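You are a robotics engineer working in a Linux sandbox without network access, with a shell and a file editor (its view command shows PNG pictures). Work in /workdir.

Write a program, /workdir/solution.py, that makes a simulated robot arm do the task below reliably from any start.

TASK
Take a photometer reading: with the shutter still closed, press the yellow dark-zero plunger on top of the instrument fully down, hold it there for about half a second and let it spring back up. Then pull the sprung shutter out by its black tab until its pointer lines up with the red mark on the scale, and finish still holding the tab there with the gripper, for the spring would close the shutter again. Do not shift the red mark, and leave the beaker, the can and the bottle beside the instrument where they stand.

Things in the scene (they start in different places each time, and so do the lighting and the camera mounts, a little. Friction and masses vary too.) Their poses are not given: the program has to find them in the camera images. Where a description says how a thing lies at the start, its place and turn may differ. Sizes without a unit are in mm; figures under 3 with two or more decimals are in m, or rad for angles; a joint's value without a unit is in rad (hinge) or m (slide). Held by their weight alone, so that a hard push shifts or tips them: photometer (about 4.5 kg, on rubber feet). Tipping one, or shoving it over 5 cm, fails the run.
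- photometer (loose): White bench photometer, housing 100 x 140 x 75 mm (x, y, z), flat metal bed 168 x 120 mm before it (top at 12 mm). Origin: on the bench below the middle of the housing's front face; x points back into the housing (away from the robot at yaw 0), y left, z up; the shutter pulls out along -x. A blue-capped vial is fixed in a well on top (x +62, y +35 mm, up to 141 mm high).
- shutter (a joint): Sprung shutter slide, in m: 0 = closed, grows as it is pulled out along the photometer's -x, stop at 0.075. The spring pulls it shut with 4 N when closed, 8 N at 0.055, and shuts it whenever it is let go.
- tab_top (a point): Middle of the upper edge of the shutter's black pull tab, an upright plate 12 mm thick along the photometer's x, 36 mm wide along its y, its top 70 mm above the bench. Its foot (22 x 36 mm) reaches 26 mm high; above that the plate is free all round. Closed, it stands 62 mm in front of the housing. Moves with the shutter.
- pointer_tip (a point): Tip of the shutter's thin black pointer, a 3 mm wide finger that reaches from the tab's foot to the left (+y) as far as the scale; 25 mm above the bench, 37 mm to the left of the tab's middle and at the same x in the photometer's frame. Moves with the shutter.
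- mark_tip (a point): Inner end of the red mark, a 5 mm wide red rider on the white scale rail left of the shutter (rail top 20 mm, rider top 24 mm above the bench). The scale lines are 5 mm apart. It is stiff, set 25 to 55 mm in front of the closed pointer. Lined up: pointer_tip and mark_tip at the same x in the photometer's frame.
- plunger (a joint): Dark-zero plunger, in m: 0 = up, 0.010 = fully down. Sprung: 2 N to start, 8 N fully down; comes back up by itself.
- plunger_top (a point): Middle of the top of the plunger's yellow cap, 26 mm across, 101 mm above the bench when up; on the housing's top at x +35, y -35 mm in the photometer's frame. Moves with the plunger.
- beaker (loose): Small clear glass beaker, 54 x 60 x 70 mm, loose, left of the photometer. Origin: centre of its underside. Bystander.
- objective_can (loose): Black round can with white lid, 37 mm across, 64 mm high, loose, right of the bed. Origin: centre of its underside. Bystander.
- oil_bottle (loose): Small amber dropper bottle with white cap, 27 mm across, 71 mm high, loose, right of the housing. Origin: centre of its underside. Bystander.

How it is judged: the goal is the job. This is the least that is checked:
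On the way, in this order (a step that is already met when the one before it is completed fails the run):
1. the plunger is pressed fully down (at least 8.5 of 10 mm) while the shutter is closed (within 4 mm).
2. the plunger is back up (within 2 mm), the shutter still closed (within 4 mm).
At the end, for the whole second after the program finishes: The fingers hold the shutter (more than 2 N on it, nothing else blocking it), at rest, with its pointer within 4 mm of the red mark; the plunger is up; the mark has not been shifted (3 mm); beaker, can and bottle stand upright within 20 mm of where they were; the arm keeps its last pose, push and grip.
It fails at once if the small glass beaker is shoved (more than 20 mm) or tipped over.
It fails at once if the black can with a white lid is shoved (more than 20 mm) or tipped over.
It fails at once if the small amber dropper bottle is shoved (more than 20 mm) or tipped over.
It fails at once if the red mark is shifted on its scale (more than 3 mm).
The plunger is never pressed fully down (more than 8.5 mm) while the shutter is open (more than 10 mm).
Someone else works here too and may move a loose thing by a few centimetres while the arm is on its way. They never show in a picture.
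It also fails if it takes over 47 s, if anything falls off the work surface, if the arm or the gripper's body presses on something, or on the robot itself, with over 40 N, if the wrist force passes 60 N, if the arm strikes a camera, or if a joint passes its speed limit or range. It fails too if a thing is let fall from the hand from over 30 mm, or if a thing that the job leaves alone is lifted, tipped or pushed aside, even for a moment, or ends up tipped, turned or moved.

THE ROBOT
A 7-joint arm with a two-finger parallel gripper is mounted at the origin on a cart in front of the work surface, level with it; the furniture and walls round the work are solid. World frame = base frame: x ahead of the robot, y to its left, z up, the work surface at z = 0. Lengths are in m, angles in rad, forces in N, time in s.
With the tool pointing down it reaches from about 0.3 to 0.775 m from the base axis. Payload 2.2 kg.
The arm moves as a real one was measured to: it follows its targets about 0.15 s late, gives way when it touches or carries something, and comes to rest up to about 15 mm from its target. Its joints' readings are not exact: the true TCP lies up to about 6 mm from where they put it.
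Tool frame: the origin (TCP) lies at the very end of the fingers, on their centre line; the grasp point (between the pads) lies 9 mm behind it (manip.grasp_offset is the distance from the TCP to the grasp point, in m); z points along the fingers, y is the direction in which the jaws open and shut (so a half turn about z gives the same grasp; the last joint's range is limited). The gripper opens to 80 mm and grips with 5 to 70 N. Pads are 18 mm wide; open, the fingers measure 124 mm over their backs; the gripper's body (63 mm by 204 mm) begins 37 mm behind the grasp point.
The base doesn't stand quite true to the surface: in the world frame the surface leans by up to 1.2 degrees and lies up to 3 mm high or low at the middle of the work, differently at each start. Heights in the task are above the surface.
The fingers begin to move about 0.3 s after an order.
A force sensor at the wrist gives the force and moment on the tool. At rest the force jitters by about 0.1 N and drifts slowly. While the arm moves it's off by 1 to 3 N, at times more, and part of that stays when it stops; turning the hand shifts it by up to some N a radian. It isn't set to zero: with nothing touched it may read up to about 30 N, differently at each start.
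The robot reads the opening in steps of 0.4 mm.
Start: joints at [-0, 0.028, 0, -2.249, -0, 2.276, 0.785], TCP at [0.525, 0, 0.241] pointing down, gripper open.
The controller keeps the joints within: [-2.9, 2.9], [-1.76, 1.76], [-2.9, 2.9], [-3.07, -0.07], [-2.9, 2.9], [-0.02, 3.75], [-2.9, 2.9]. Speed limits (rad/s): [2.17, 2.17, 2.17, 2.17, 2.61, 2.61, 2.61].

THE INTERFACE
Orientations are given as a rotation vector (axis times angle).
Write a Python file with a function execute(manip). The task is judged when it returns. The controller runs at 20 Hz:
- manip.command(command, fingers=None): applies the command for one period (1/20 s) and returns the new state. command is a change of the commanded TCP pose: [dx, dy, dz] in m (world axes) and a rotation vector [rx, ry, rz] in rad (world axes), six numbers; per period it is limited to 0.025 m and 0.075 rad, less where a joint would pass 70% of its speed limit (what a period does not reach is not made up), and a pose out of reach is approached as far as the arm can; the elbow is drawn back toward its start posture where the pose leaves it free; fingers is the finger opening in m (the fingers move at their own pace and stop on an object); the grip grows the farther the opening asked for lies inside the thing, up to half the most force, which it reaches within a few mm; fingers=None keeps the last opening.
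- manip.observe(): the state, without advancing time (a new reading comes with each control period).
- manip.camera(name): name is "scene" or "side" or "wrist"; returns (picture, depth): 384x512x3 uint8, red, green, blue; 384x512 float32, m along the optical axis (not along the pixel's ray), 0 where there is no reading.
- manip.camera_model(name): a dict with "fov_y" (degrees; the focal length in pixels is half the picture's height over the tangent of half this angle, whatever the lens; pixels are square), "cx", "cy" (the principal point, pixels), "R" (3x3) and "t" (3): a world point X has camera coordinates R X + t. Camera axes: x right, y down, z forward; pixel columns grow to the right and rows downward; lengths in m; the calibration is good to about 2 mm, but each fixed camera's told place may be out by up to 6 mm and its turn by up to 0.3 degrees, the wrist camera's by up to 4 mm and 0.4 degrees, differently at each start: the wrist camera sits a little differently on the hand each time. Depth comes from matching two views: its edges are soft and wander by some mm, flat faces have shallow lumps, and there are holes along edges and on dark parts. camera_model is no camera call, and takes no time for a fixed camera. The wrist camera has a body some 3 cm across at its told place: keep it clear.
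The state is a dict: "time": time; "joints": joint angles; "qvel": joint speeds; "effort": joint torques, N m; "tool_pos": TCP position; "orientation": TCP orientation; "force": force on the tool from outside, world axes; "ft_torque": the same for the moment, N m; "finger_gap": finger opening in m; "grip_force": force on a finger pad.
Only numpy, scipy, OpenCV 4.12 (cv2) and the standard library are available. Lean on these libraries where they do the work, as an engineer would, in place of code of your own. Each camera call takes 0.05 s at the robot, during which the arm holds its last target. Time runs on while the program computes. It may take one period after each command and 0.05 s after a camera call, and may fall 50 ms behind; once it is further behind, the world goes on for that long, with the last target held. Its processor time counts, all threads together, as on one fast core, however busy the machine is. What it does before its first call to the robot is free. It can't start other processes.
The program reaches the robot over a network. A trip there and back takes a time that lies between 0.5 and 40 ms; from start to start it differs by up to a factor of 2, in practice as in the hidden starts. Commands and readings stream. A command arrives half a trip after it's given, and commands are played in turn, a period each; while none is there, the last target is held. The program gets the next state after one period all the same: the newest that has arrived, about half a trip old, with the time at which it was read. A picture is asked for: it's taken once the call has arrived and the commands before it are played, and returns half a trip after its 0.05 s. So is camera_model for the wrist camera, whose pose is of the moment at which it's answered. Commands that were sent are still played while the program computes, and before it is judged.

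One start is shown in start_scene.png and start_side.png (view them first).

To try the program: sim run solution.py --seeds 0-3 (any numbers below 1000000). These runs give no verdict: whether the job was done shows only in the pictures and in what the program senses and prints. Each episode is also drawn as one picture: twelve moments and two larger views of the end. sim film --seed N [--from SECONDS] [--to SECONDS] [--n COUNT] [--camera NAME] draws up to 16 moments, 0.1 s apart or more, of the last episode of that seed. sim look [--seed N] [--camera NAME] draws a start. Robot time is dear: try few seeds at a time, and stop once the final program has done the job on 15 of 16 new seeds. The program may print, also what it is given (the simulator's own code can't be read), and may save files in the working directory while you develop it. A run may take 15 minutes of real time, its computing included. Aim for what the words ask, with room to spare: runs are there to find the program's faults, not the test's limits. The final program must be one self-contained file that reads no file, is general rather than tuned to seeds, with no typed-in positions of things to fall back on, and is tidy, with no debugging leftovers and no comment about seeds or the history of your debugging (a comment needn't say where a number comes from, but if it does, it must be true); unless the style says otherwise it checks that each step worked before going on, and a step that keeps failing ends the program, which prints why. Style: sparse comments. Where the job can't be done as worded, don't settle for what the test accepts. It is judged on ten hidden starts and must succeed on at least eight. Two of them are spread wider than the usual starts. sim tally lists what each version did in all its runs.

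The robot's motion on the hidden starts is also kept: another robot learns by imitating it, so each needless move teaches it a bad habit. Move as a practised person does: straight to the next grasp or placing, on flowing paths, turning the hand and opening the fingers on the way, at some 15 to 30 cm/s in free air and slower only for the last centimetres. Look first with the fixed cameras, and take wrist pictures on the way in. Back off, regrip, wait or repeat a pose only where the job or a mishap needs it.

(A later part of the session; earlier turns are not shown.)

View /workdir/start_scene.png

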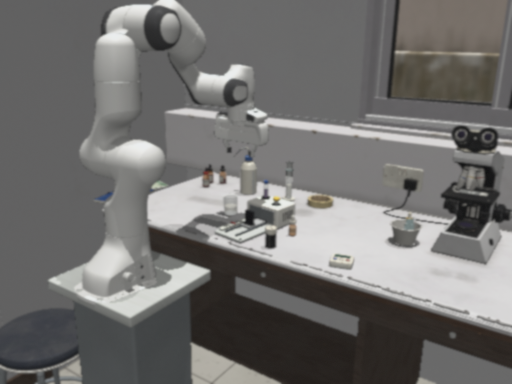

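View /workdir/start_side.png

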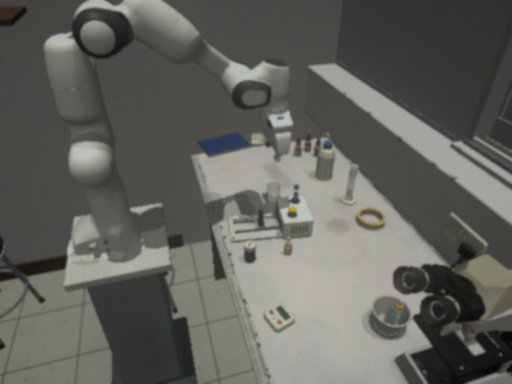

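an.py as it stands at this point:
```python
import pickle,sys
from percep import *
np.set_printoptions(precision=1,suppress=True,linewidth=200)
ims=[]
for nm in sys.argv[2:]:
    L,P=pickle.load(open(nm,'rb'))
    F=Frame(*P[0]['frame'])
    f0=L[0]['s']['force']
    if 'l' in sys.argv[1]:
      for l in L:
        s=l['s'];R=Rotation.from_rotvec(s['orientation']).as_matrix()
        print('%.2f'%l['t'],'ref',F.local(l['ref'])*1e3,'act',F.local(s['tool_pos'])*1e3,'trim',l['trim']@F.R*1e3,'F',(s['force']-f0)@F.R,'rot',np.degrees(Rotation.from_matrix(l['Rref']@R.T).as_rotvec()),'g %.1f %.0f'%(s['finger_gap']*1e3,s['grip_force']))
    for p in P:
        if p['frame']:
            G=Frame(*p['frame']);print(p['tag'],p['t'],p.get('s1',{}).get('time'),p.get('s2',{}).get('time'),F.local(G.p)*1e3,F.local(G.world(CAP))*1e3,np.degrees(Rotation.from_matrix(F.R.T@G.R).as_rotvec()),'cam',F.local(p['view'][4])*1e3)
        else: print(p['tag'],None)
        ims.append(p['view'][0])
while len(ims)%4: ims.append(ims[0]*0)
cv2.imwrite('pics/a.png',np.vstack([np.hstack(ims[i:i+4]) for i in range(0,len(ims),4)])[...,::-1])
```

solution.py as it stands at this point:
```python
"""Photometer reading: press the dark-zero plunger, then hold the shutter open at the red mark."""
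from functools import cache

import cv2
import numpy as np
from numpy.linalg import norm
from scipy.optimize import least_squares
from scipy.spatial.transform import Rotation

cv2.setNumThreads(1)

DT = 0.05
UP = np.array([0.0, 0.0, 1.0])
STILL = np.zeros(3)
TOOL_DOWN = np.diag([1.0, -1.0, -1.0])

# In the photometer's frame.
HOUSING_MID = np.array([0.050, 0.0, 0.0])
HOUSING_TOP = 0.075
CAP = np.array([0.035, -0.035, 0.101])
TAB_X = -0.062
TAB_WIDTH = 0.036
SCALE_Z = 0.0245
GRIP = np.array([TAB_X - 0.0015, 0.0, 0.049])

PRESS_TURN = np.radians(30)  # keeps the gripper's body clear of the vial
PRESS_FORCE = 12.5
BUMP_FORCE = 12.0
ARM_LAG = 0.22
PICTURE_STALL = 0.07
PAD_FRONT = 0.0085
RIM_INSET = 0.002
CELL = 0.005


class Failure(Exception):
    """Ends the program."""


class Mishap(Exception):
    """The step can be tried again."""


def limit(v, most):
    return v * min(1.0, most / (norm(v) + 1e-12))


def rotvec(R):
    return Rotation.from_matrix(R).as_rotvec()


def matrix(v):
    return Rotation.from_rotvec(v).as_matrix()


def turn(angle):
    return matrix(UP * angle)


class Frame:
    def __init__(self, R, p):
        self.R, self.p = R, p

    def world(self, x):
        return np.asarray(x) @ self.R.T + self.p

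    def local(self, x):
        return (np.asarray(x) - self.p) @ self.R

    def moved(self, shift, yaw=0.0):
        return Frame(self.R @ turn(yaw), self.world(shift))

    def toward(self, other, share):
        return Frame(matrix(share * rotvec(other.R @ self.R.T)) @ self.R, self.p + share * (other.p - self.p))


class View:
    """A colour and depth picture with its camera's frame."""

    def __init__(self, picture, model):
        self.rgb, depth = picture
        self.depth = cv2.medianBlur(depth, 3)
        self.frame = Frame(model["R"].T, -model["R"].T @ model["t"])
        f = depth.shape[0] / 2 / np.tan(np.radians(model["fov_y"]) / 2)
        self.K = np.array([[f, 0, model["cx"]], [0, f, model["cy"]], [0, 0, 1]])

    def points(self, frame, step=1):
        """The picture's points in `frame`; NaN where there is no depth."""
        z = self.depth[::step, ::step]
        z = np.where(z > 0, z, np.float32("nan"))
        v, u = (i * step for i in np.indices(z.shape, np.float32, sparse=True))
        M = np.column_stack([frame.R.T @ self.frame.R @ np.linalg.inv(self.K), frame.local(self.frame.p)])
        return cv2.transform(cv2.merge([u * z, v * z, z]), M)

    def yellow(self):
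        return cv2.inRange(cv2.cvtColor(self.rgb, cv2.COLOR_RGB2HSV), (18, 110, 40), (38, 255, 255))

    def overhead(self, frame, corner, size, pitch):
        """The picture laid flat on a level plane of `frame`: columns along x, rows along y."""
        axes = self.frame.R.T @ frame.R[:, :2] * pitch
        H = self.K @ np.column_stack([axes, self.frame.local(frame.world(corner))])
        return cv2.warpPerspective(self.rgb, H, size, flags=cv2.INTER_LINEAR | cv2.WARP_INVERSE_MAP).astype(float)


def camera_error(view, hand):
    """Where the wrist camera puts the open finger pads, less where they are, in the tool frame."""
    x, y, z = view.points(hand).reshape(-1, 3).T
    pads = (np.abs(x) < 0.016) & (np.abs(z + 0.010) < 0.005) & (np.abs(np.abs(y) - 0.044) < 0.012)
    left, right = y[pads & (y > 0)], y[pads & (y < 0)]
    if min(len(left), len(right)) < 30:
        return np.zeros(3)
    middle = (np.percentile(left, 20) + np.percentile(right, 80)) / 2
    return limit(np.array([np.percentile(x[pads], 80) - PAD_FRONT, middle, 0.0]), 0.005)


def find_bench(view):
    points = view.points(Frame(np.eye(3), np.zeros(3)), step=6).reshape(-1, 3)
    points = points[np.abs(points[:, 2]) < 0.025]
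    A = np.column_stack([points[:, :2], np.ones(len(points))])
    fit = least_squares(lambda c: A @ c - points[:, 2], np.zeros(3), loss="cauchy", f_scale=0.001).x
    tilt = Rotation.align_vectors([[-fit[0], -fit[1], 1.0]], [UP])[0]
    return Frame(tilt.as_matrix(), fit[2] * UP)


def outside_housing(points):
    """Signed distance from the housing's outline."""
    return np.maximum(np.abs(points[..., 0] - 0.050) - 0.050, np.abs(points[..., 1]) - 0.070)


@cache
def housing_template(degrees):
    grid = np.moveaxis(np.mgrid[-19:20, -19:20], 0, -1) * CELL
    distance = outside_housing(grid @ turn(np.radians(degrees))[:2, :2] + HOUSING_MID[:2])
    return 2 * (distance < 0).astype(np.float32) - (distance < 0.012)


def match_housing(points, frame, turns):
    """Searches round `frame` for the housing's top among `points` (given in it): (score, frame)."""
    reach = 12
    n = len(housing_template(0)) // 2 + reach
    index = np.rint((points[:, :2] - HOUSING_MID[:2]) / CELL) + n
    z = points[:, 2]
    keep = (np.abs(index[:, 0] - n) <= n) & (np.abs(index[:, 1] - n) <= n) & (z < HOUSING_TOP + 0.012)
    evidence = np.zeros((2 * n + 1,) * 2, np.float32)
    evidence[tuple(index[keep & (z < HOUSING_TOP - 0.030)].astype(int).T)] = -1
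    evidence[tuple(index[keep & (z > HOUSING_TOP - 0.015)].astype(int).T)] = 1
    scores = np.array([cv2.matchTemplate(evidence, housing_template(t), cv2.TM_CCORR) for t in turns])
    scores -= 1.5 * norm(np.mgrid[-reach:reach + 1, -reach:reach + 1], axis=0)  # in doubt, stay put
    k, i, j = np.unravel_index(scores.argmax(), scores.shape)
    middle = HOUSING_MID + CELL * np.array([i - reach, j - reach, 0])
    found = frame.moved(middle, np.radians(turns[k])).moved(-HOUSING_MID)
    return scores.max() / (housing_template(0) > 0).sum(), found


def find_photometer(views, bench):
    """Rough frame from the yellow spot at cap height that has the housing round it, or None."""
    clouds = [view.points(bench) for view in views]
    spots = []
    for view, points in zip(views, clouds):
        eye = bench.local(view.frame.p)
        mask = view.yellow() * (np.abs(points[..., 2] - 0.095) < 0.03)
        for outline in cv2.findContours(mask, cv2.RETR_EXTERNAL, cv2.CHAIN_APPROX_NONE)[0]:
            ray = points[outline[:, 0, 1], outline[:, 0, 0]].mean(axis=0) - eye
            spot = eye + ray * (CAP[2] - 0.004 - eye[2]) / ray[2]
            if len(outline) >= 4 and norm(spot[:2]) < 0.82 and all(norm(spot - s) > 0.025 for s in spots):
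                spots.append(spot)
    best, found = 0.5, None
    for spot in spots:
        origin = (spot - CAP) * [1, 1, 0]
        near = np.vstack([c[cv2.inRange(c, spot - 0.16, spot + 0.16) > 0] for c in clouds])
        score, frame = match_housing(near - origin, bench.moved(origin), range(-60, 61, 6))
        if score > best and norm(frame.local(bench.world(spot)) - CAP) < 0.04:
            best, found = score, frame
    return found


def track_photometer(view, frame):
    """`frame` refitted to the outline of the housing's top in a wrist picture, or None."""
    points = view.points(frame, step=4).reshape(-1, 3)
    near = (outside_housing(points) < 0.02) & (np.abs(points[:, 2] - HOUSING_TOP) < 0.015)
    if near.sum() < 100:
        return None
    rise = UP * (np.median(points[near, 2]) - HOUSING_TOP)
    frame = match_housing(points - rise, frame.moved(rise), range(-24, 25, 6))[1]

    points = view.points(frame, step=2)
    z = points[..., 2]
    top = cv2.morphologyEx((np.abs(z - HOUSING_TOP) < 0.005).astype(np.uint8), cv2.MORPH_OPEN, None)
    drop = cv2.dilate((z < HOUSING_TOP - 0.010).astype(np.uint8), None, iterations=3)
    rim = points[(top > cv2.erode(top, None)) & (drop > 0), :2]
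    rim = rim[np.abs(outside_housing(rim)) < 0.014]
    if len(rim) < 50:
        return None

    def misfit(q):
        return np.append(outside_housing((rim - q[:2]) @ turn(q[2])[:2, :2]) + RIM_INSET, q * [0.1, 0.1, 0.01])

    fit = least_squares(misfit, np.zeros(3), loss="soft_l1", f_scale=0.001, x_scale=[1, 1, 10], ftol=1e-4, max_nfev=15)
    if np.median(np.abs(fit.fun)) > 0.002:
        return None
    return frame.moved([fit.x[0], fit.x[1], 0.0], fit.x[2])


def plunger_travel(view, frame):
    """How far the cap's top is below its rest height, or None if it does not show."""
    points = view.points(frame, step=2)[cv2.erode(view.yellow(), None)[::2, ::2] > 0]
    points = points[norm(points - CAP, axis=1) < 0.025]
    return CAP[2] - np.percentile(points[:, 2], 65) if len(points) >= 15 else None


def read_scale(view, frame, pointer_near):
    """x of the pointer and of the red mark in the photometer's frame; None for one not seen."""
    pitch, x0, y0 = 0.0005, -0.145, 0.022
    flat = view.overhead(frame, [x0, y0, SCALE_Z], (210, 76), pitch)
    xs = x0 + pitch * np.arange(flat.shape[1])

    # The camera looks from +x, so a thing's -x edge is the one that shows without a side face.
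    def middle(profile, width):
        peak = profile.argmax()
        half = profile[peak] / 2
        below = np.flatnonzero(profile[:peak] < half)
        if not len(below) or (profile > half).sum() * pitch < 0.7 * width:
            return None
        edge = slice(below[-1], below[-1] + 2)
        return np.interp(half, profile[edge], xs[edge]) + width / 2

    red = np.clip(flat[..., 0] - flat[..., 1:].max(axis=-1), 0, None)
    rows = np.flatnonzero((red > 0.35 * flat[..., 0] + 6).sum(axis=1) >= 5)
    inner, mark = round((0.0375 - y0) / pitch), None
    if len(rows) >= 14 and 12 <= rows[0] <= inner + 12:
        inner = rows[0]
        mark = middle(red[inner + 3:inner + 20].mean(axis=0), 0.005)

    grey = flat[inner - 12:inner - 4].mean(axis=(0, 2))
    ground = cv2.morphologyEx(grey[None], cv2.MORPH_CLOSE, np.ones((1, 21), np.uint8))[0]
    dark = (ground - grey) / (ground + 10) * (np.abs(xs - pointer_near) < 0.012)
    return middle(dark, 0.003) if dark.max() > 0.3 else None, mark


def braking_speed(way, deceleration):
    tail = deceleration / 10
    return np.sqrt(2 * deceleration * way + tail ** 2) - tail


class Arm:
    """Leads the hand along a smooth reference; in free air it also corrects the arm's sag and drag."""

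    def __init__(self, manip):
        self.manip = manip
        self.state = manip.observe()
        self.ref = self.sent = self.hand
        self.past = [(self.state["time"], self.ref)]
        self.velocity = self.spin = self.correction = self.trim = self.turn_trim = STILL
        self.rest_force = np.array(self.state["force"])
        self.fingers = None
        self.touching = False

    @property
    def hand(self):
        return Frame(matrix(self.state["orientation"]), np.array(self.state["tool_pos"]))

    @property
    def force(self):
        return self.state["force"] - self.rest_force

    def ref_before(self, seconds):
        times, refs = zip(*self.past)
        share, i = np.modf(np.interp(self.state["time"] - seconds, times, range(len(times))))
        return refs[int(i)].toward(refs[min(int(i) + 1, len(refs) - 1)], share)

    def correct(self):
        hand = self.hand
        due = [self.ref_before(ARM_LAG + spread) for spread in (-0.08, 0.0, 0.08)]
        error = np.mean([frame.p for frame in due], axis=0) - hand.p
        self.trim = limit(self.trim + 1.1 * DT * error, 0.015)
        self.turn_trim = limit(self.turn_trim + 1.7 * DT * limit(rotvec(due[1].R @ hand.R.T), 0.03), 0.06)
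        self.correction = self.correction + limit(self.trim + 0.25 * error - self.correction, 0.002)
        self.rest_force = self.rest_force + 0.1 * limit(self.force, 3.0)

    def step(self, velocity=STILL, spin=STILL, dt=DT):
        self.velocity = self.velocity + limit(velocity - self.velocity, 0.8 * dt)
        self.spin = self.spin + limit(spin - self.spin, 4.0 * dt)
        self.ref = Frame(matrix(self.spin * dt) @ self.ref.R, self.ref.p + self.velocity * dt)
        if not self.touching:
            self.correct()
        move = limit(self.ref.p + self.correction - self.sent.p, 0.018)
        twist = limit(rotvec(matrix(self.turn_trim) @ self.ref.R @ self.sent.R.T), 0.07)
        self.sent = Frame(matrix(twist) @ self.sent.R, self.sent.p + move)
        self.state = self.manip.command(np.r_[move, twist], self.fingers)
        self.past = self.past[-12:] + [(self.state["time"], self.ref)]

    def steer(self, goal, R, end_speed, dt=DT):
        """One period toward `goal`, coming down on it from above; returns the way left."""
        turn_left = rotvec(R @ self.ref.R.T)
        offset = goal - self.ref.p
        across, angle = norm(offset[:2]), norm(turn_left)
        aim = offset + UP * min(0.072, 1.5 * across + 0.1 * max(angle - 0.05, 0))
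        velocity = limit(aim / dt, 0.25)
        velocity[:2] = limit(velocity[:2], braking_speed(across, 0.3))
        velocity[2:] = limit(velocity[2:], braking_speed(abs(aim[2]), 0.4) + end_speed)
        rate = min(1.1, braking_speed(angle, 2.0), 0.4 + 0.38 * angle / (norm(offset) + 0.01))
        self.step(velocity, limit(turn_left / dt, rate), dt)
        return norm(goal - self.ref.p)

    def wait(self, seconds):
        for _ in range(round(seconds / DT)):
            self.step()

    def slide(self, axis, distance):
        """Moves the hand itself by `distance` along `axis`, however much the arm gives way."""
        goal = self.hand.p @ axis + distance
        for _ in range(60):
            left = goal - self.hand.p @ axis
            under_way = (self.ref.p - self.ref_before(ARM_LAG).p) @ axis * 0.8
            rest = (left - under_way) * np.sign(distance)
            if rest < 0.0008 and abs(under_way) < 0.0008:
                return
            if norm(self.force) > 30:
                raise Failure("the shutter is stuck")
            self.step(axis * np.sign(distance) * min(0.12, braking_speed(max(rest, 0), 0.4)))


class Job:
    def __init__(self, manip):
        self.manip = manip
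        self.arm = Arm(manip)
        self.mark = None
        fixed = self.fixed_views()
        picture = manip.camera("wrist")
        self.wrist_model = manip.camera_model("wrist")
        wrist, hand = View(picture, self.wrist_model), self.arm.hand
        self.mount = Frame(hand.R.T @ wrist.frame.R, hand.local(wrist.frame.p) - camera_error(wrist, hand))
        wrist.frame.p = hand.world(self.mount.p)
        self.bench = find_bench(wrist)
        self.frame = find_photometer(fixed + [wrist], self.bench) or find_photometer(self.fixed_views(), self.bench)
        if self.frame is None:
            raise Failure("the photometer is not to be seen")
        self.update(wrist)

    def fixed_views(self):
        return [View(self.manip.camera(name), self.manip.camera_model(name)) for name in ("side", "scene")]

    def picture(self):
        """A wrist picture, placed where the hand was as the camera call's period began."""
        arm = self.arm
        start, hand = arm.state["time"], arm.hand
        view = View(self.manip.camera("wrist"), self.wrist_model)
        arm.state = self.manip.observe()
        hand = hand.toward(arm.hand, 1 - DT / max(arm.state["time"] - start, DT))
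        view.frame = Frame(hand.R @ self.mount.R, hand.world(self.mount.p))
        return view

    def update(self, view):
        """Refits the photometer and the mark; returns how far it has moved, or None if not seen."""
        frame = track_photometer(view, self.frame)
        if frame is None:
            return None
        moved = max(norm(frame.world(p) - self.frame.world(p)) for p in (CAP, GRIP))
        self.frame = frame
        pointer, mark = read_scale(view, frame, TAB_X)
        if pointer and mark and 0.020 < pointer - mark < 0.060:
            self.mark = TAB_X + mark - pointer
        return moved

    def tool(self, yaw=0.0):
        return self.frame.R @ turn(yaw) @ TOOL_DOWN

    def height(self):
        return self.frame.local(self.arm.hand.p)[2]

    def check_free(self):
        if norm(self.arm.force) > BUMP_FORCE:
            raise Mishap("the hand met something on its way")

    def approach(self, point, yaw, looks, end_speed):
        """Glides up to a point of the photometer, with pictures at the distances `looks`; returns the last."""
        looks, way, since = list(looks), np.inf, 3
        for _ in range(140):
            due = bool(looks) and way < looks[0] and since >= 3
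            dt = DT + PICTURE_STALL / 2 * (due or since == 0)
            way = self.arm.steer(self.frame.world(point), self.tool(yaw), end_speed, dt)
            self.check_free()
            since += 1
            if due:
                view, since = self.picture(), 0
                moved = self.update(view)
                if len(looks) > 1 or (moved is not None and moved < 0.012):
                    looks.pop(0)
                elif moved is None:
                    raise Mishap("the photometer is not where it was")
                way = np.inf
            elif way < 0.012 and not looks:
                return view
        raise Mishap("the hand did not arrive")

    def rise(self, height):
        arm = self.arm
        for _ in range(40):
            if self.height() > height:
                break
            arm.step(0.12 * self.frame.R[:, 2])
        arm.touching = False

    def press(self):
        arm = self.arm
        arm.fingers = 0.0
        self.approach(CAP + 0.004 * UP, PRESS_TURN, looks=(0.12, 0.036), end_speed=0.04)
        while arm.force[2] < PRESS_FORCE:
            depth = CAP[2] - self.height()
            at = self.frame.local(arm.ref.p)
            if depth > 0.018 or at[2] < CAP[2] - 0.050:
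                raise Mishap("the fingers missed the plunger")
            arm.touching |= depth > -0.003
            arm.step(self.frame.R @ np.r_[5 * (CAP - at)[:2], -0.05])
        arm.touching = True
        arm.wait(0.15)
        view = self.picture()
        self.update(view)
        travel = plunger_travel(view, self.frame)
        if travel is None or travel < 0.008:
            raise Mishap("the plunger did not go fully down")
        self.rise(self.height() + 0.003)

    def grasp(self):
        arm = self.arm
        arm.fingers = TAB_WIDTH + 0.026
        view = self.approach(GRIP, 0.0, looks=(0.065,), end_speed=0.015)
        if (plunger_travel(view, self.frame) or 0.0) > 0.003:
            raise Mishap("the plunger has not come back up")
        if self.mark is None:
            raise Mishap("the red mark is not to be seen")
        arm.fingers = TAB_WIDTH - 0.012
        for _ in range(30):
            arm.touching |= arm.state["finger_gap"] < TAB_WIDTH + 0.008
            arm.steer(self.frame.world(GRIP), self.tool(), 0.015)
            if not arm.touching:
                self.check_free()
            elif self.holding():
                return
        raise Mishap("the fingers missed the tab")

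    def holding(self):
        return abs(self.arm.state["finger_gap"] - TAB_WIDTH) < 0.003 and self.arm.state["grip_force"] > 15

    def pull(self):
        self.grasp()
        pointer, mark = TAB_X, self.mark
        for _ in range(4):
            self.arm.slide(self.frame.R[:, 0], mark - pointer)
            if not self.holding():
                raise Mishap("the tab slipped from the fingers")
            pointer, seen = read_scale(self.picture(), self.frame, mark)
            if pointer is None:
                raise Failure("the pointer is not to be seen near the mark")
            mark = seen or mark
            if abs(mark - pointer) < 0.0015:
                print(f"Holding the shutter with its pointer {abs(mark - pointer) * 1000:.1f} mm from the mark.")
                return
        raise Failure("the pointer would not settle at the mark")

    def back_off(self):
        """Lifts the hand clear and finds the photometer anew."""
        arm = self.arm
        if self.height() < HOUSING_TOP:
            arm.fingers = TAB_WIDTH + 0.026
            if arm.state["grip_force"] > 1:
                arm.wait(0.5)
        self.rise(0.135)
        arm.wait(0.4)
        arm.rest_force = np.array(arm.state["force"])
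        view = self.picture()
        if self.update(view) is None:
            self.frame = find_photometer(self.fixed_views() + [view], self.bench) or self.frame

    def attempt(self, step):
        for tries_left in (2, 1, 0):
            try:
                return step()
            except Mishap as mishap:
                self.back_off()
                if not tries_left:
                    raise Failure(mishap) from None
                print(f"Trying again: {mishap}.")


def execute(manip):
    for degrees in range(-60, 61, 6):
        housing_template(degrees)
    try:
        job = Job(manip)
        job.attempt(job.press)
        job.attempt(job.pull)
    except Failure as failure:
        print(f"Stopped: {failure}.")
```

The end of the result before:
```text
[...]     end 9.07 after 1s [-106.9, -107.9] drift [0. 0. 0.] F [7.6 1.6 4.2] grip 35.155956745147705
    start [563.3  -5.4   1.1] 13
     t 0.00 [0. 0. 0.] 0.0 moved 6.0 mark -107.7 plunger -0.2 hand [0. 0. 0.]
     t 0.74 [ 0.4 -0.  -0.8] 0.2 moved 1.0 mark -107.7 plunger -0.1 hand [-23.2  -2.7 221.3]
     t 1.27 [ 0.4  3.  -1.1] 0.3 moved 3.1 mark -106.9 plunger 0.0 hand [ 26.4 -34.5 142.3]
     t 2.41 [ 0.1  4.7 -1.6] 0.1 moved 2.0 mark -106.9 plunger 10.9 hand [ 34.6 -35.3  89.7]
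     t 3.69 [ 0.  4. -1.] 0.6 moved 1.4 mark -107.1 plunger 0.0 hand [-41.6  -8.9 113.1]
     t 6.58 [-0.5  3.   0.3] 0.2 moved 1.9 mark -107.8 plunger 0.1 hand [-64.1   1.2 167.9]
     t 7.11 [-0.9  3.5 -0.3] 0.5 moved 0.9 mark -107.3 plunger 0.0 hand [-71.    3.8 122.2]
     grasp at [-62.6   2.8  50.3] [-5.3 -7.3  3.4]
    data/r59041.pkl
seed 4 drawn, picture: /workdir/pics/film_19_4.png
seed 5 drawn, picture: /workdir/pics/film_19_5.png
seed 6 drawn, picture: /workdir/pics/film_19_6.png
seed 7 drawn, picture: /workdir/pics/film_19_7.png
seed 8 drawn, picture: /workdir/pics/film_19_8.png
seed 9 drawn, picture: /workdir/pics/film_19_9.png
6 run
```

```bash
cd /workdir; python3 an.py l data/r59041.pkl | cut -c1-140 | sed -n '40,115p';  python3 an.py p data/r1381.pkl data/r59041.pkl >/dev/null
```

View /workdir/pics/a.png

```text
2.59 ref [ 35.6 -31.8  73.7] act [ 34.8 -30.6  88.2] trim [ 4.9 -1.9  2.1] F [-7.9  2.6 17.6] rot [-0.1 -0.2 -0.5] g 0.4 9
2.64 ref [ 35.6 -31.8  79.7] act [ 34.8 -30.5  88.1] trim [ 4.9 -1.9  2.1] F [-7.8  2.6 17.7] rot [-0.1 -0.3 -0.5] g 0.4 9
2.69 ref [ 35.6 -31.8  85.7] act [ 34.8 -30.6  88.2] trim [ 4.9 -1.9  2.1] F [-7.7  2.5 17.6] rot [-0.1 -0.2 -0.5] g 0.4 9
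2.74 ref [ 35.6 -31.8  91.7] act [ 34.9 -30.6  88.4] trim [ 4.9 -1.9  2.1] F [-7.8  3.1 12.7] rot [-0.1 -0.2 -0.5] g 0.4 6
2.79 ref [ 35.6 -31.8  97.7] act [ 35.  -30.6  88.6] trim [ 4.9 -1.9  2.1] F [-7.4  3.6  8.3] rot [-0.1 -0.2 -0.5] g 0.4 4
2.84 ref [ 35.6 -31.8 103.7] act [ 35.1 -30.7  89. ] trim [ 4.9 -1.9  2.1] F [-7.4  3.8  6.3] rot [-0.1 -0.2 -0.6] g 0.4 3
2.89 ref [ 35.6 -31.8 109.7] act [ 35.7 -30.9  90.5] trim [ 4.9 -1.9  2.1] F [-5.3  3.9  5.6] rot [-0.1 -0.  -0.6] g 0.4 3
2.94 ref [ 35.6 -31.8 115.7] act [ 36.9 -31.3  93.6] trim [ 4.9 -1.9  2.1] F [-2.8  2.6  3.5] rot [-0.1  0.3 -0.7] g 0.4 2
2.99 ref [ 33.9 -31.2 120.8] act [ 38.7 -31.9  98.2] trim [ 4.2 -1.7  0.6] F [-1.5  1.3  0.7] rot [-0.   0.7 -1.3] g 0.4 1
3.04 ref [ 30.5 -30.  125. ] act [ 41.1 -32.8 103.7] trim [ 3.6 -1.5  0.8] F [ 0.2 -0.6 -0. ] rot [ 0.   1.2 -2.4] g 0.4 0
3.09 ref [ 25.6 -28.3 128. ] act [ 43.2 -33.5 109.2] trim [ 2.6 -1.3  0.8] F [-0.2 -0.1  0.4] rot [ 0.1  1.6 -4.2] g 0.4 0
3.14 ref [ 19.2 -26.1 129.8] act [ 43.8 -33.9 114.3] trim [ 1.7 -1.   0.8] F [0.1 0.6 0.3] rot [ 0.1  1.7 -6.4] g 0.4 0
3.19 ref [ 11.5 -23.4 130.2] act [ 43.2 -34.1 118.7] trim [ 0.9 -0.7  0.9] F [ 1.5 -0.1  0.2] rot [ 0.2  1.5 -9.2] g 0.4 0
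3.24 ref [  2.7 -20.3 128.9] act [ 40.9 -33.8 122.1] trim [ 0.1 -0.3  1. ] F [ 2.6 -0.1 -0.1] rot [  0.2   1.3 -11.5] g 0.4 0
3.29 ref [ -5.7 -17.4 127.2] act [ 36.4 -32.7 124.1] trim [-0.6  0.   1.3] F [ 1.3 -0.3  1.5] rot [  0.3   1.  -12.9] g 0.8 0
3.34 ref [-13.5 -14.7 125.6] act [ 29.5 -30.6 124.6] trim [-1.   0.3  1.7] F [ 1.6 -1.2  2.9] rot [  0.3   0.6 -13.4] g 3.9 0
3.39 ref [-20.6 -12.2 124.2] act [ 20.4 -27.4 123.7] trim [-1.3  0.5  2.3] F [ 0.9 -0.4  1.1] rot [  0.3  -0.  -13.3] g 8.1 0
3.44 ref [-27.2  -9.9 122.9] act [ 10.  -23.5 122.2] trim [-1.1  0.5  3. ] F [-1.6  1.2 -1.2] rot [  0.2  -0.8 -12.8] g 12.8 0
3.49 ref [-33.1  -7.8 120.6] act [ -0.7 -19.4 120.5] trim [-0.6  0.3  3.7] F [-2.6  0.1 -0.5] rot [  0.2  -1.5 -12.1] g 17.8 0
3.54 ref [-38.6  -5.8 116.4] act [-10.2 -15.6 119.4] trim [0.  0.  4.3] F [-1.8 -1.3 -1. ] rot [  0.3  -2.  -11.2] g 22.9 0
3.59 ref [-43.3  -4.  110.4] act [-18.4 -12.5 118.9] trim [ 0.4 -0.2  4.6] F [ 0.3  0.3 -1.5] rot [  0.3  -2.2 -10.2] g 27.9 0
3.64 ref [-47.4  -2.4 103.9] act [-25.5 -10.  118.4] trim [ 0.7 -0.4  4.7] F [-0.1  1.  -0.2] rot [ 0.3 -2.2 -9.1] g 32.6 0
3.69 ref [-53.4  -0.   92.4] act [-31.8  -8.  117.3] trim [ 0.8 -0.5  4.6] F [-0.3 -0.6  0.3] rot [ 0.3 -2.2 -8.7] g 37.6 0
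3.83 ref [-57.9   1.3  81.2] act [-47.2  -3.6 106.1] trim [ 1.1 -0.3  3.9] F [-0.9  0.4 -1.1] rot [ 0.3 -1.8 -5.2] g 51.2 0
3.88 ref [-59.7   1.8  75.2] act [-52.6  -2.   99.8] trim [ 1.4 -0.2  3.8] F [-1.  -0.  -0.1] rot [ 0.3 -1.7 -4.3] g 56.3 0
3.92 ref [-61.    2.2  69.7] act [-56.3  -0.9  94.9] trim [ 2.  -0.2  3.8] F [-0.4  0.2  0.6] rot [ 0.3 -1.6 -3.7] g 59.8 0
3.98 ref [-62.    2.6  64.7] act [-59.    0.   90.1] trim [ 2.2 -0.2  3.3] F [-0.5  0.3 -0. ] rot [ 0.2 -1.4 -3. ] g 61.3 0
4.03 ref [-62.6   2.8  60.2] act [-61.2   0.9  84.9] trim [ 2.4 -0.1  2.9] F [-0.2  0.7  0.1] rot [ 0.2 -1.2 -2.5] g 61.7 0
4.08 ref [-63.    3.   56.4] act [-63.    1.6  79.3] trim [ 2.6 -0.2  2.6] F [ 0.1  0.6 -0.6] rot [ 0.1 -1.1 -2.1] g 62.1 0
4.12 ref [-63.2   3.2  53.3] act [-64.2   2.1  73.6] trim [ 2.9 -0.2  2.7] F [-0.2 -0.3 -0.1] rot [ 0.1 -1.  -1.8] g 62.1 0
4.17 ref [-63.3   3.2  50.9] act [-64.8   2.4  68.1] trim [ 3.1 -0.2  2.8] F [0.2 0.9 1.1] rot [ 0.1 -0.9 -1.5] g 62.1 0
4.22 ref [-63.4   3.3  49.1] act [-65.    2.6  63. ] trim [ 3.1 -0.2  2.8] F [ 1.   0.1 -0.2] rot [ 0.1 -0.8 -1.3] g 62.1 0
4.28 ref [-63.4   3.3  48.1] act [-65.1   2.7  58.6] trim [ 3.1 -0.2  2.9] F [-0.2  0.7 -1.4] rot [ 0.1 -0.6 -1.1] g 62.1 0
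4.33 ref [-63.5   3.3  48.1] act [-65.2   2.8  54.9] trim [ 3.2 -0.2  3. ] F [-0.1  0.7 -0.4] rot [ 0.1 -0.5 -1. ] g 62.1 0
4.38 ref [-63.5   3.3  48. ] act [-65.1   2.9  52.2] trim [ 3.2 -0.1  3.1] F [ 0.1  0.7 -0.4] rot [ 0.1 -0.4 -0.8] g 62.1 0
4.42 ref [-63.5   3.3  48. ] act [-65.    2.9  50.6] trim [ 3.3 -0.1  3.1] F [ 0.2  0.8 -1. ] rot [ 0.1 -0.3 -0.7] g 61.7 0
4.47 ref [-63.5   3.3  48. ] act [-64.7   2.8  49.9] trim [ 3.3 -0.1  3. ] F [ 0.3  0.6 -0.9] rot [ 0.1 -0.2 -0.6] g 58.6 0
4.53 ref [-63.5   3.3  48. ] act [-64.5   2.8  49.9] trim [ 3.3 -0.   2.8] F [-0.1  0.3  0.3] rot [ 0.1 -0.1 -0.5] g 54.3 0
4.58 ref [-63.5   3.3  48. ] act [-64.1   2.7  50. ] trim [3.3 0.  2.5] F [ 0.2  0.6 -0. ] rot [ 0.1 -0.  -0.4] g 49.7 0
4.62 ref [-63.5   3.3  48. ] act [-63.9   2.7  50.1] trim [3.2 0.1 2.3] F [ 0.1  0.2 -0.1] rot [ 0.   0.  -0.3] g 44.6 0
4.67 ref [-63.5   3.3  48. ] act [-63.8   3.2  50.1] trim [3.2 0.1 2.2] F [-3.9 11.   5.6] rot [ 0.   0.  -0.2] g 39.6 7
4.72 ref [-63.5   3.3  48. ] act [-63.5   5.7  50. ] trim [3.2 0.  2.1] F [-5.2 -6.7  3.3] rot [-0.1 -0.  -0.3] g 35.7 35
4.78 ref [-63.5   3.3  48. ] act [-63.6   5.5  50. ] trim [ 3.1 -0.7  2. ] F [-2.2  1.8  2. ] rot [-0.  -0.  -0.2] g 35.7 35
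4.83 ref [-63.5   3.3  48. ] act [-63.6   5.5  50. ] trim [ 3.1 -0.8  1.9] F [-2.2  2.1  2.2] rot [-0.  -0.  -0.2] g 35.7 35
4.88 ref [-63.5   3.3  48. ] act [-63.6   5.5  50. ] trim [ 3.1 -0.9  1.8] F [-2.2  2.3  2.4] rot [-0.  -0.  -0.2] g 35.7 35
4.92 ref [-63.5   3.3  48. ] act [-63.6   5.5  50. ] trim [ 3.1 -1.   1.7] F [-2.3  2.3  2.4] rot [-0.  -0.  -0.2] g 35.7 35
4.97 ref [-63.5   3.3  48. ] act [-63.6   5.5  50. ] trim [ 3.1 -1.1  1.6] F [-2.2  2.4  2.3] rot [-0.  -0.  -0.2] g 35.7 35
5.03 ref [-63.5   3.3  48. ] act [-63.6   5.4  50. ] trim [ 3.1 -1.3  1.4] F [-0.9  1.5  0.5] rot [-0.  -0.  -0.2] g 36.1 1
5.08 ref [-63.5   3.3  48. ] act [-63.6   5.   50. ] trim [ 3.1 -1.4  1.3] F [0.3 0.5 0.1] rot [-0.   0.  -0.1] g 39.2 0
5.12 ref [-63.5   3.3  48. ] act [-63.7   4.1  50. ] trim [ 3.1 -1.4  1.2] F [ 0.2 -0.1 -0. ] rot [ 0.   0.1 -0. ] g 43.5 0
5.17 ref [-63.5   3.3  48. ] act [-63.8   3.3  50. ] trim [ 3.2 -1.2  1.1] F [-0.1 -0.1 -0.2] rot [0.  0.1 0.1] g 48.1 0
5.22 ref [-63.5   3.3  50. ] act [-63.9   2.8  50. ] trim [ 3.2 -1.   1. ] F [ 0.2 -0.1 -0.3] rot [0.1 0.1 0.1] g 53.2 0
5.28 ref [-63.5   3.3  54. ] act [-63.9   2.7  50.1] trim [ 3.3 -0.8  0.9] F [ 0.1 -0.  -0.2] rot [0.1 0.1 0.1] g 57.8 0
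5.33 ref [-63.5   3.3  60. ] act [-63.9   2.7  50.1] trim [ 3.3 -0.8  0.8] F [ 0.1 -0.1 -0.2] rot [0.1 0.1 0.2] g 60.5 0
5.38 ref [-63.5   3.3  66. ] act [-63.9   2.7  50.1] trim [ 3.3 -0.7  0.7] F [-0.1  0.3 -0.4] rot [0.1 0.1 0.2] g 61.7 0
5.42 ref [-63.5   3.3  72. ] act [-63.3   2.6  50.6] trim [ 3.3 -0.7  0.8] F [ 0.3 -0.1 -1.2] rot [0.1 0.2 0.2] g 61.7 0
5.47 ref [-63.5   3.3  78. ] act [-62.    2.2  52.2] trim [ 3.2 -0.6  1.2] F [-0.7 -0.  -1.2] rot [0.1 0.4 0.2] g 62.1 0
5.53 ref [-63.5   3.3  84. ] act [-60.    1.7  55.5] trim [ 2.8 -0.5  1.6] F [-0.6  0.2  0.6] rot [0.1 0.8 0.2] g 62.1 0
5.58 ref [-63.5   3.3  90. ] act [-57.5   1.1  60.3] trim [ 2.1 -0.2  2.1] F [ 0.6 -0.6 -0.5] rot [0.  1.3 0.2] g 62.1 0
5.62 ref [-63.5   3.3  96. ] act [-55.2   0.5  66.2] trim [1.1 0.  2.4] F [ 0.3 -0.1 -0. ] rot [0.  1.8 0.2] g 62.1 0
5.67 ref [-63.5   3.3 102. ] act [-53.8   0.1  72.9] trim [0.1 0.4 2.6] F [-0.6 -1.4 -0.5] rot [0.  2.  0.2] g 62.1 0
5.72 ref [-63.5   3.3 108. ] act [-53.   -0.2  80. ] trim [-0.8  0.6  2.6] F [ 0.6 -2.9 -0.3] rot [-0.   2.   0.3] g 62.1 0
5.78 ref [-63.5   3.3 114. ] act [-52.8  -0.4  87.4] trim [-1.6  0.9  2.4] F [ 0.9 -1.  -0.4] rot [-0.   2.   0.3] g 62.1 0
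5.83 ref [-63.5   3.3 120. ] act [-53.1  -0.4  94.6] trim [-2.2  1.2  2. ] F [ 0.7 -0.8 -0.2] rot [-0.1  1.9  0.3] g 62.1 0
5.88 ref [-63.5   3.3 126. ] act [-54.   -0.3 101.5] trim [-2.7  1.4  1.7] F [ 1.   1.2 -0.2] rot [-0.1  1.7  0.4] g 62.1 0
5.92 ref [-63.5   3.3 132. ] act [-55.2  -0.1 108. ] trim [-3.   1.5  1.3] F [-0.1  0.3  0.5] rot [-0.1  1.5  0.4] g 62.1 0
5.97 ref [-63.5   3.3 138. ] act [-56.4   0.1 114.2] trim [-3.1  1.7  1.1] F [ 0.8  0.4 -0.2] rot [-0.1  1.4  0.4] g 62.1 0
6.03 ref [-63.5   3.3 144. ] act [-57.5   0.4 120. ] trim [-3.2  1.8  0.9] F [ 1.8  0.5 -0.4] rot [-0.2  1.2  0.4] g 62.1 0
6.08 ref [-63.5   3.3 150. ] act [-58.3   0.7 125.8] trim [-3.3  1.9  0.8] F [ 1.1 -0.6 -1. ] rot [-0.2  1.1  0.4] g 62.1 0
6.12 ref [-63.5   3.3 156. ] act [-58.9   1.1 131.3] trim [-3.4  2.   0.8] F [ 0.6 -0.2 -0.3] rot [-0.2  0.9  0.4] g 62.1 0
6.17 ref [-63.5   3.3 162. ] act [-59.5   1.5 136.9] trim [-3.5  2.   0.8] F [ 0.5 -0.4 -1. ] rot [-0.3  0.8  0.4] g 62.1 0
6.22 ref [-63.5   3.3 166. ] act [-60.2   2.  142.4] trim [-3.5  2.   0.8] F [0.7 0.6 0. ] rot [-0.3  0.7  0.3] g 62.1 0
6.28 ref [-63.5   3.3 168. ] act [-60.8   2.3 148.1] trim [-3.6  1.9  0.9] F [ 0.6 -0.1 -0.2] rot [-0.3  0.7  0.3] g 62.1 0
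6.33 ref [-63.5   3.3 168. ] act [-61.5   2.7 153.7] trim [-3.5  1.9  0.9] F [-0.2  0.7  0.1] rot [-0.3  0.6  0.3] g 62.1 0
6.38 ref [-63.5   3.3 168. ] act [-62.2   3.  159.1] trim [-3.5  1.9  1. ] F [ 0.4 -0.2 -0.6] rot [-0.3  0.6  0.3] g 62.1 0
6.42 ref [-63.5   3.3 168. ] act [-62.9   3.2 163.7] trim [-3.4  1.8  0.9] F [-0.1  0.7  0.8] rot [-0.4  0.5  0.3] g 62.1 0
```

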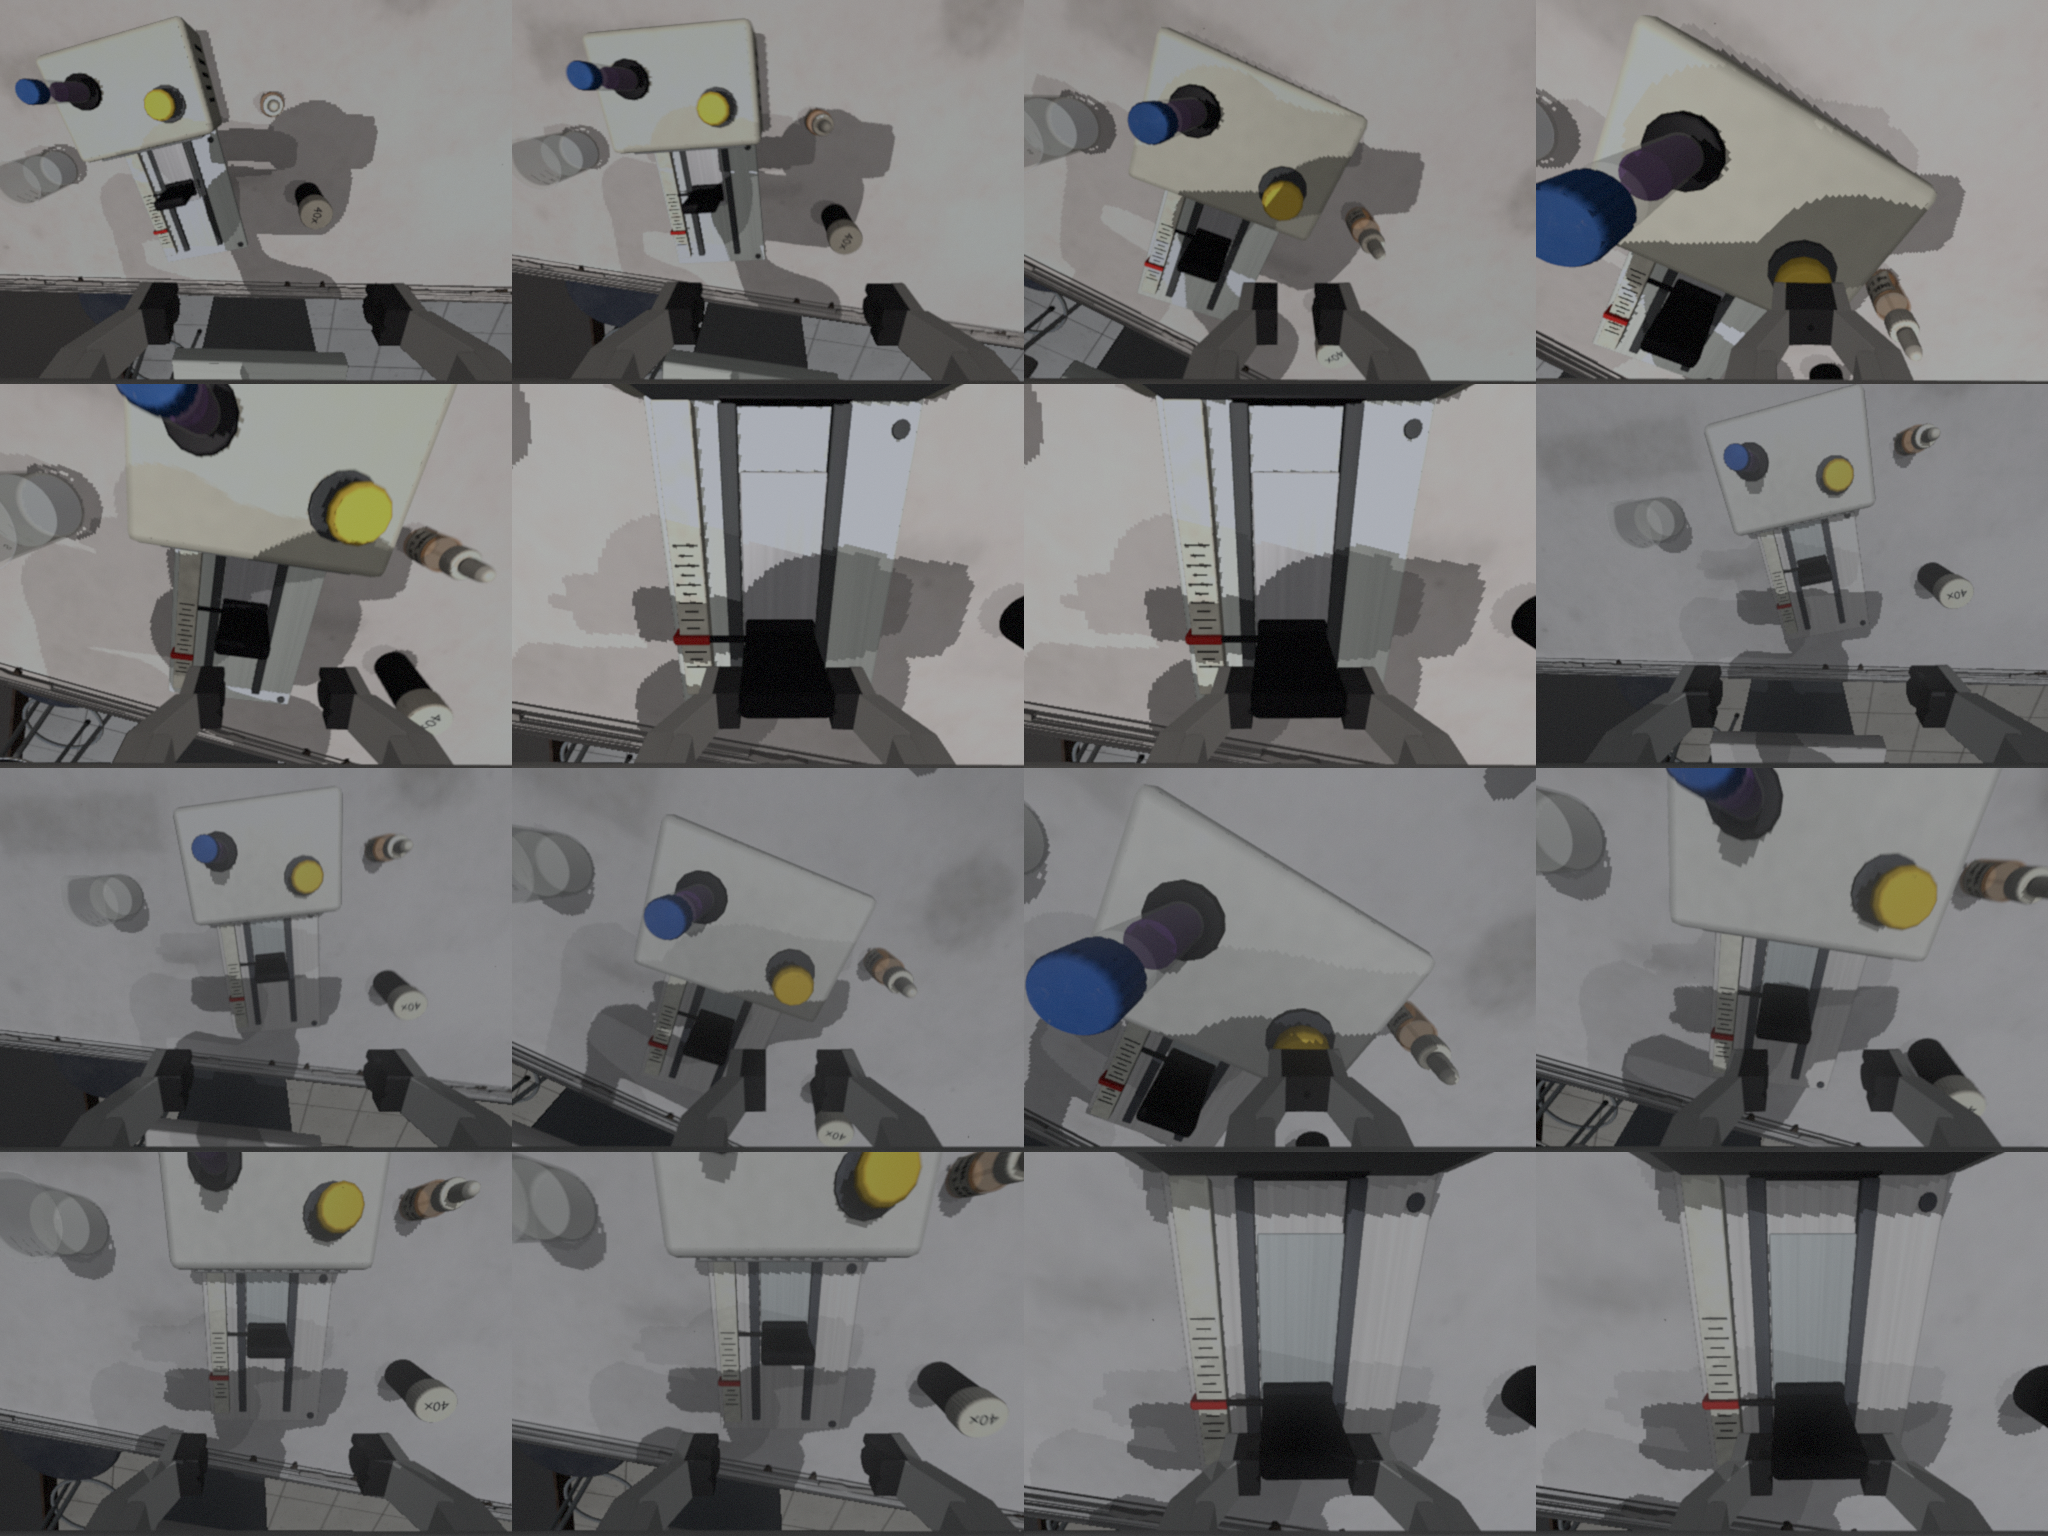

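```bash
cd /workdir; python3 - <<'E'
s=open('solution.py').read()
def rep(a,b):
    global s
    assert a in s,a; s=s.replace(a,b)
rep("""            arm.touching |= arm.state["finger_gap"] < TAB_WIDTH + 0.008
            arm.steer(self.frame.world(GRIP), self.tool(), 0.015)
""","""            arm.steer(self.frame.world(GRIP), self.tool(), 0.015)
            arm.touching |= arm.state["finger_gap"] < TAB_WIDTH + 0.016
""")
rep("TAB_X - 0.0015, 0.0, 0.049","TAB_X - 0.0015, 0.002, 0.049")
rep("""        if pointer and mark and 0.020 < pointer - mark < 0.060:
            self.mark = TAB_X + mark - pointer
""","""        if mark and 0.018 < TAB_X - mark < 0.062:
            self.mark = mark + (TAB_X - pointer if pointer and abs(TAB_X - pointer) < 0.003 else 0.0)
""")
rep("abs(mark - pointer) < 0.0015","abs(mark - pointer) < 0.002")
rep("self.rise(0.135)","self.rise(0.115)")
open('solution.py','w').write(s)
E
cat > basin.py <<'E'
import pickle,glob,time
from solution import *
np.set_printoptions(precision=1,suppress=True)
rng=np.random.default_rng(0);out={}
for nm in 'r131512 r27192 r59306 r31482 r1381 r59041 r15369 r4698'.split():
    L,P=pickle.load(open('data/%s.pkl'%nm,'rb'))
    for i,p in enumerate(P[:5]):
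        V=View.__new__(View);V.rgb,V.depth,V.K=p['view'][:3];V.frame=Frame(*p['view'][3:]);G=Frame(*p['frame'])
        for _ in range(15):
            a=rng.uniform(0,7);r=rng.uniform(.015,.05)
            H=G.moved([r*np.cos(a),r*np.sin(a),rng.uniform(-.004,.004)],rng.uniform(-.2,.2));t=time.process_time();K=track_photometer(V,H)
            out.setdefault(i,[]).append((np.nan if K is None else max(norm(K.world(x)-G.world(x)) for x in(CAP,GRIP))*1e3,(time.process_time()-t)*1e3))
for i,e in out.items():
    e=np.array(e);print(i,'none',np.isnan(e[:,0]).sum(),'>3mm',(e[:,0]>3).sum(),'of',len(e),np.nanpercentile(e[:,0],[50,90,99,100]),'ms',e[:,1].mean().round())
E
python3 basin.py
```

```text
0 none 0 >3mm 0 of 120 [0.1 0.3 0.4 0.4] ms 18.0
1 none 0 >3mm 0 of 120 [0.  0.1 0.2 0.3] ms 18.0
2 none 0 >3mm 0 of 120 [0.  0.1 0.1 0.1] ms 18.0
3 none 0 >3mm 0 of 120 [0.  0.1 0.1 0.1] ms 18.0
4 none 0 >3mm 7 of 120 [ 0.3  1.1 16.7 17.1] ms 19.0
```

```bash
cd /workdir; cp solution.py keep.py; for v in 0.3 0.7; do sed "s/scores -= 1.5/scores -= $v/" keep.py > solution.py; python3 basin.py | tail -1; done; sed "s/< 0.014\]/< 0.025]/" keep.py > solution.py; python3 basin.py;  sed "s/< 0.014\]/< 0.025]/;s/ftol=1e-4, max_nfev=15/ftol=1e-6, max_nfev=25/" keep.py > solution.py; python3 basin.py; cp keep.py solution.py
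```

```text
4 none 0 >3mm 8 of 120 [ 0.3  1.3 16.7 17.1] ms 18.0
4 none 0 >3mm 8 of 120 [ 0.3  1.3 16.7 17.1] ms 19.0
0 none 0 >3mm 0 of 120 [0.  0.2 0.3 0.3] ms 20.0
1 none 0 >3mm 0 of 120 [0.  0.1 0.1 0.1] ms 19.0
2 none 0 >3mm 0 of 120 [0.  0.1 0.1 0.1] ms 18.0
3 none 0 >3mm 0 of 120 [0.  0.1 0.1 0.1] ms 18.0
4 none 0 >3mm 0 of 120 [0.1 0.4 0.4 0.4] ms 19.0
0 none 0 >3mm 0 of 120 [0.  0.2 0.3 0.3] ms 23.0
1 none 0 >3mm 0 of 120 [0.  0.1 0.1 0.1] ms 21.0
2 none 0 >3mm 0 of 120 [0.  0.1 0.1 0.1] ms 20.0
3 none 0 >3mm 0 of 120 [0.  0.1 0.1 0.1] ms 21.0
4 none 0 >3mm 0 of 120 [0.1 0.4 0.4 0.4] ms 22.0
```

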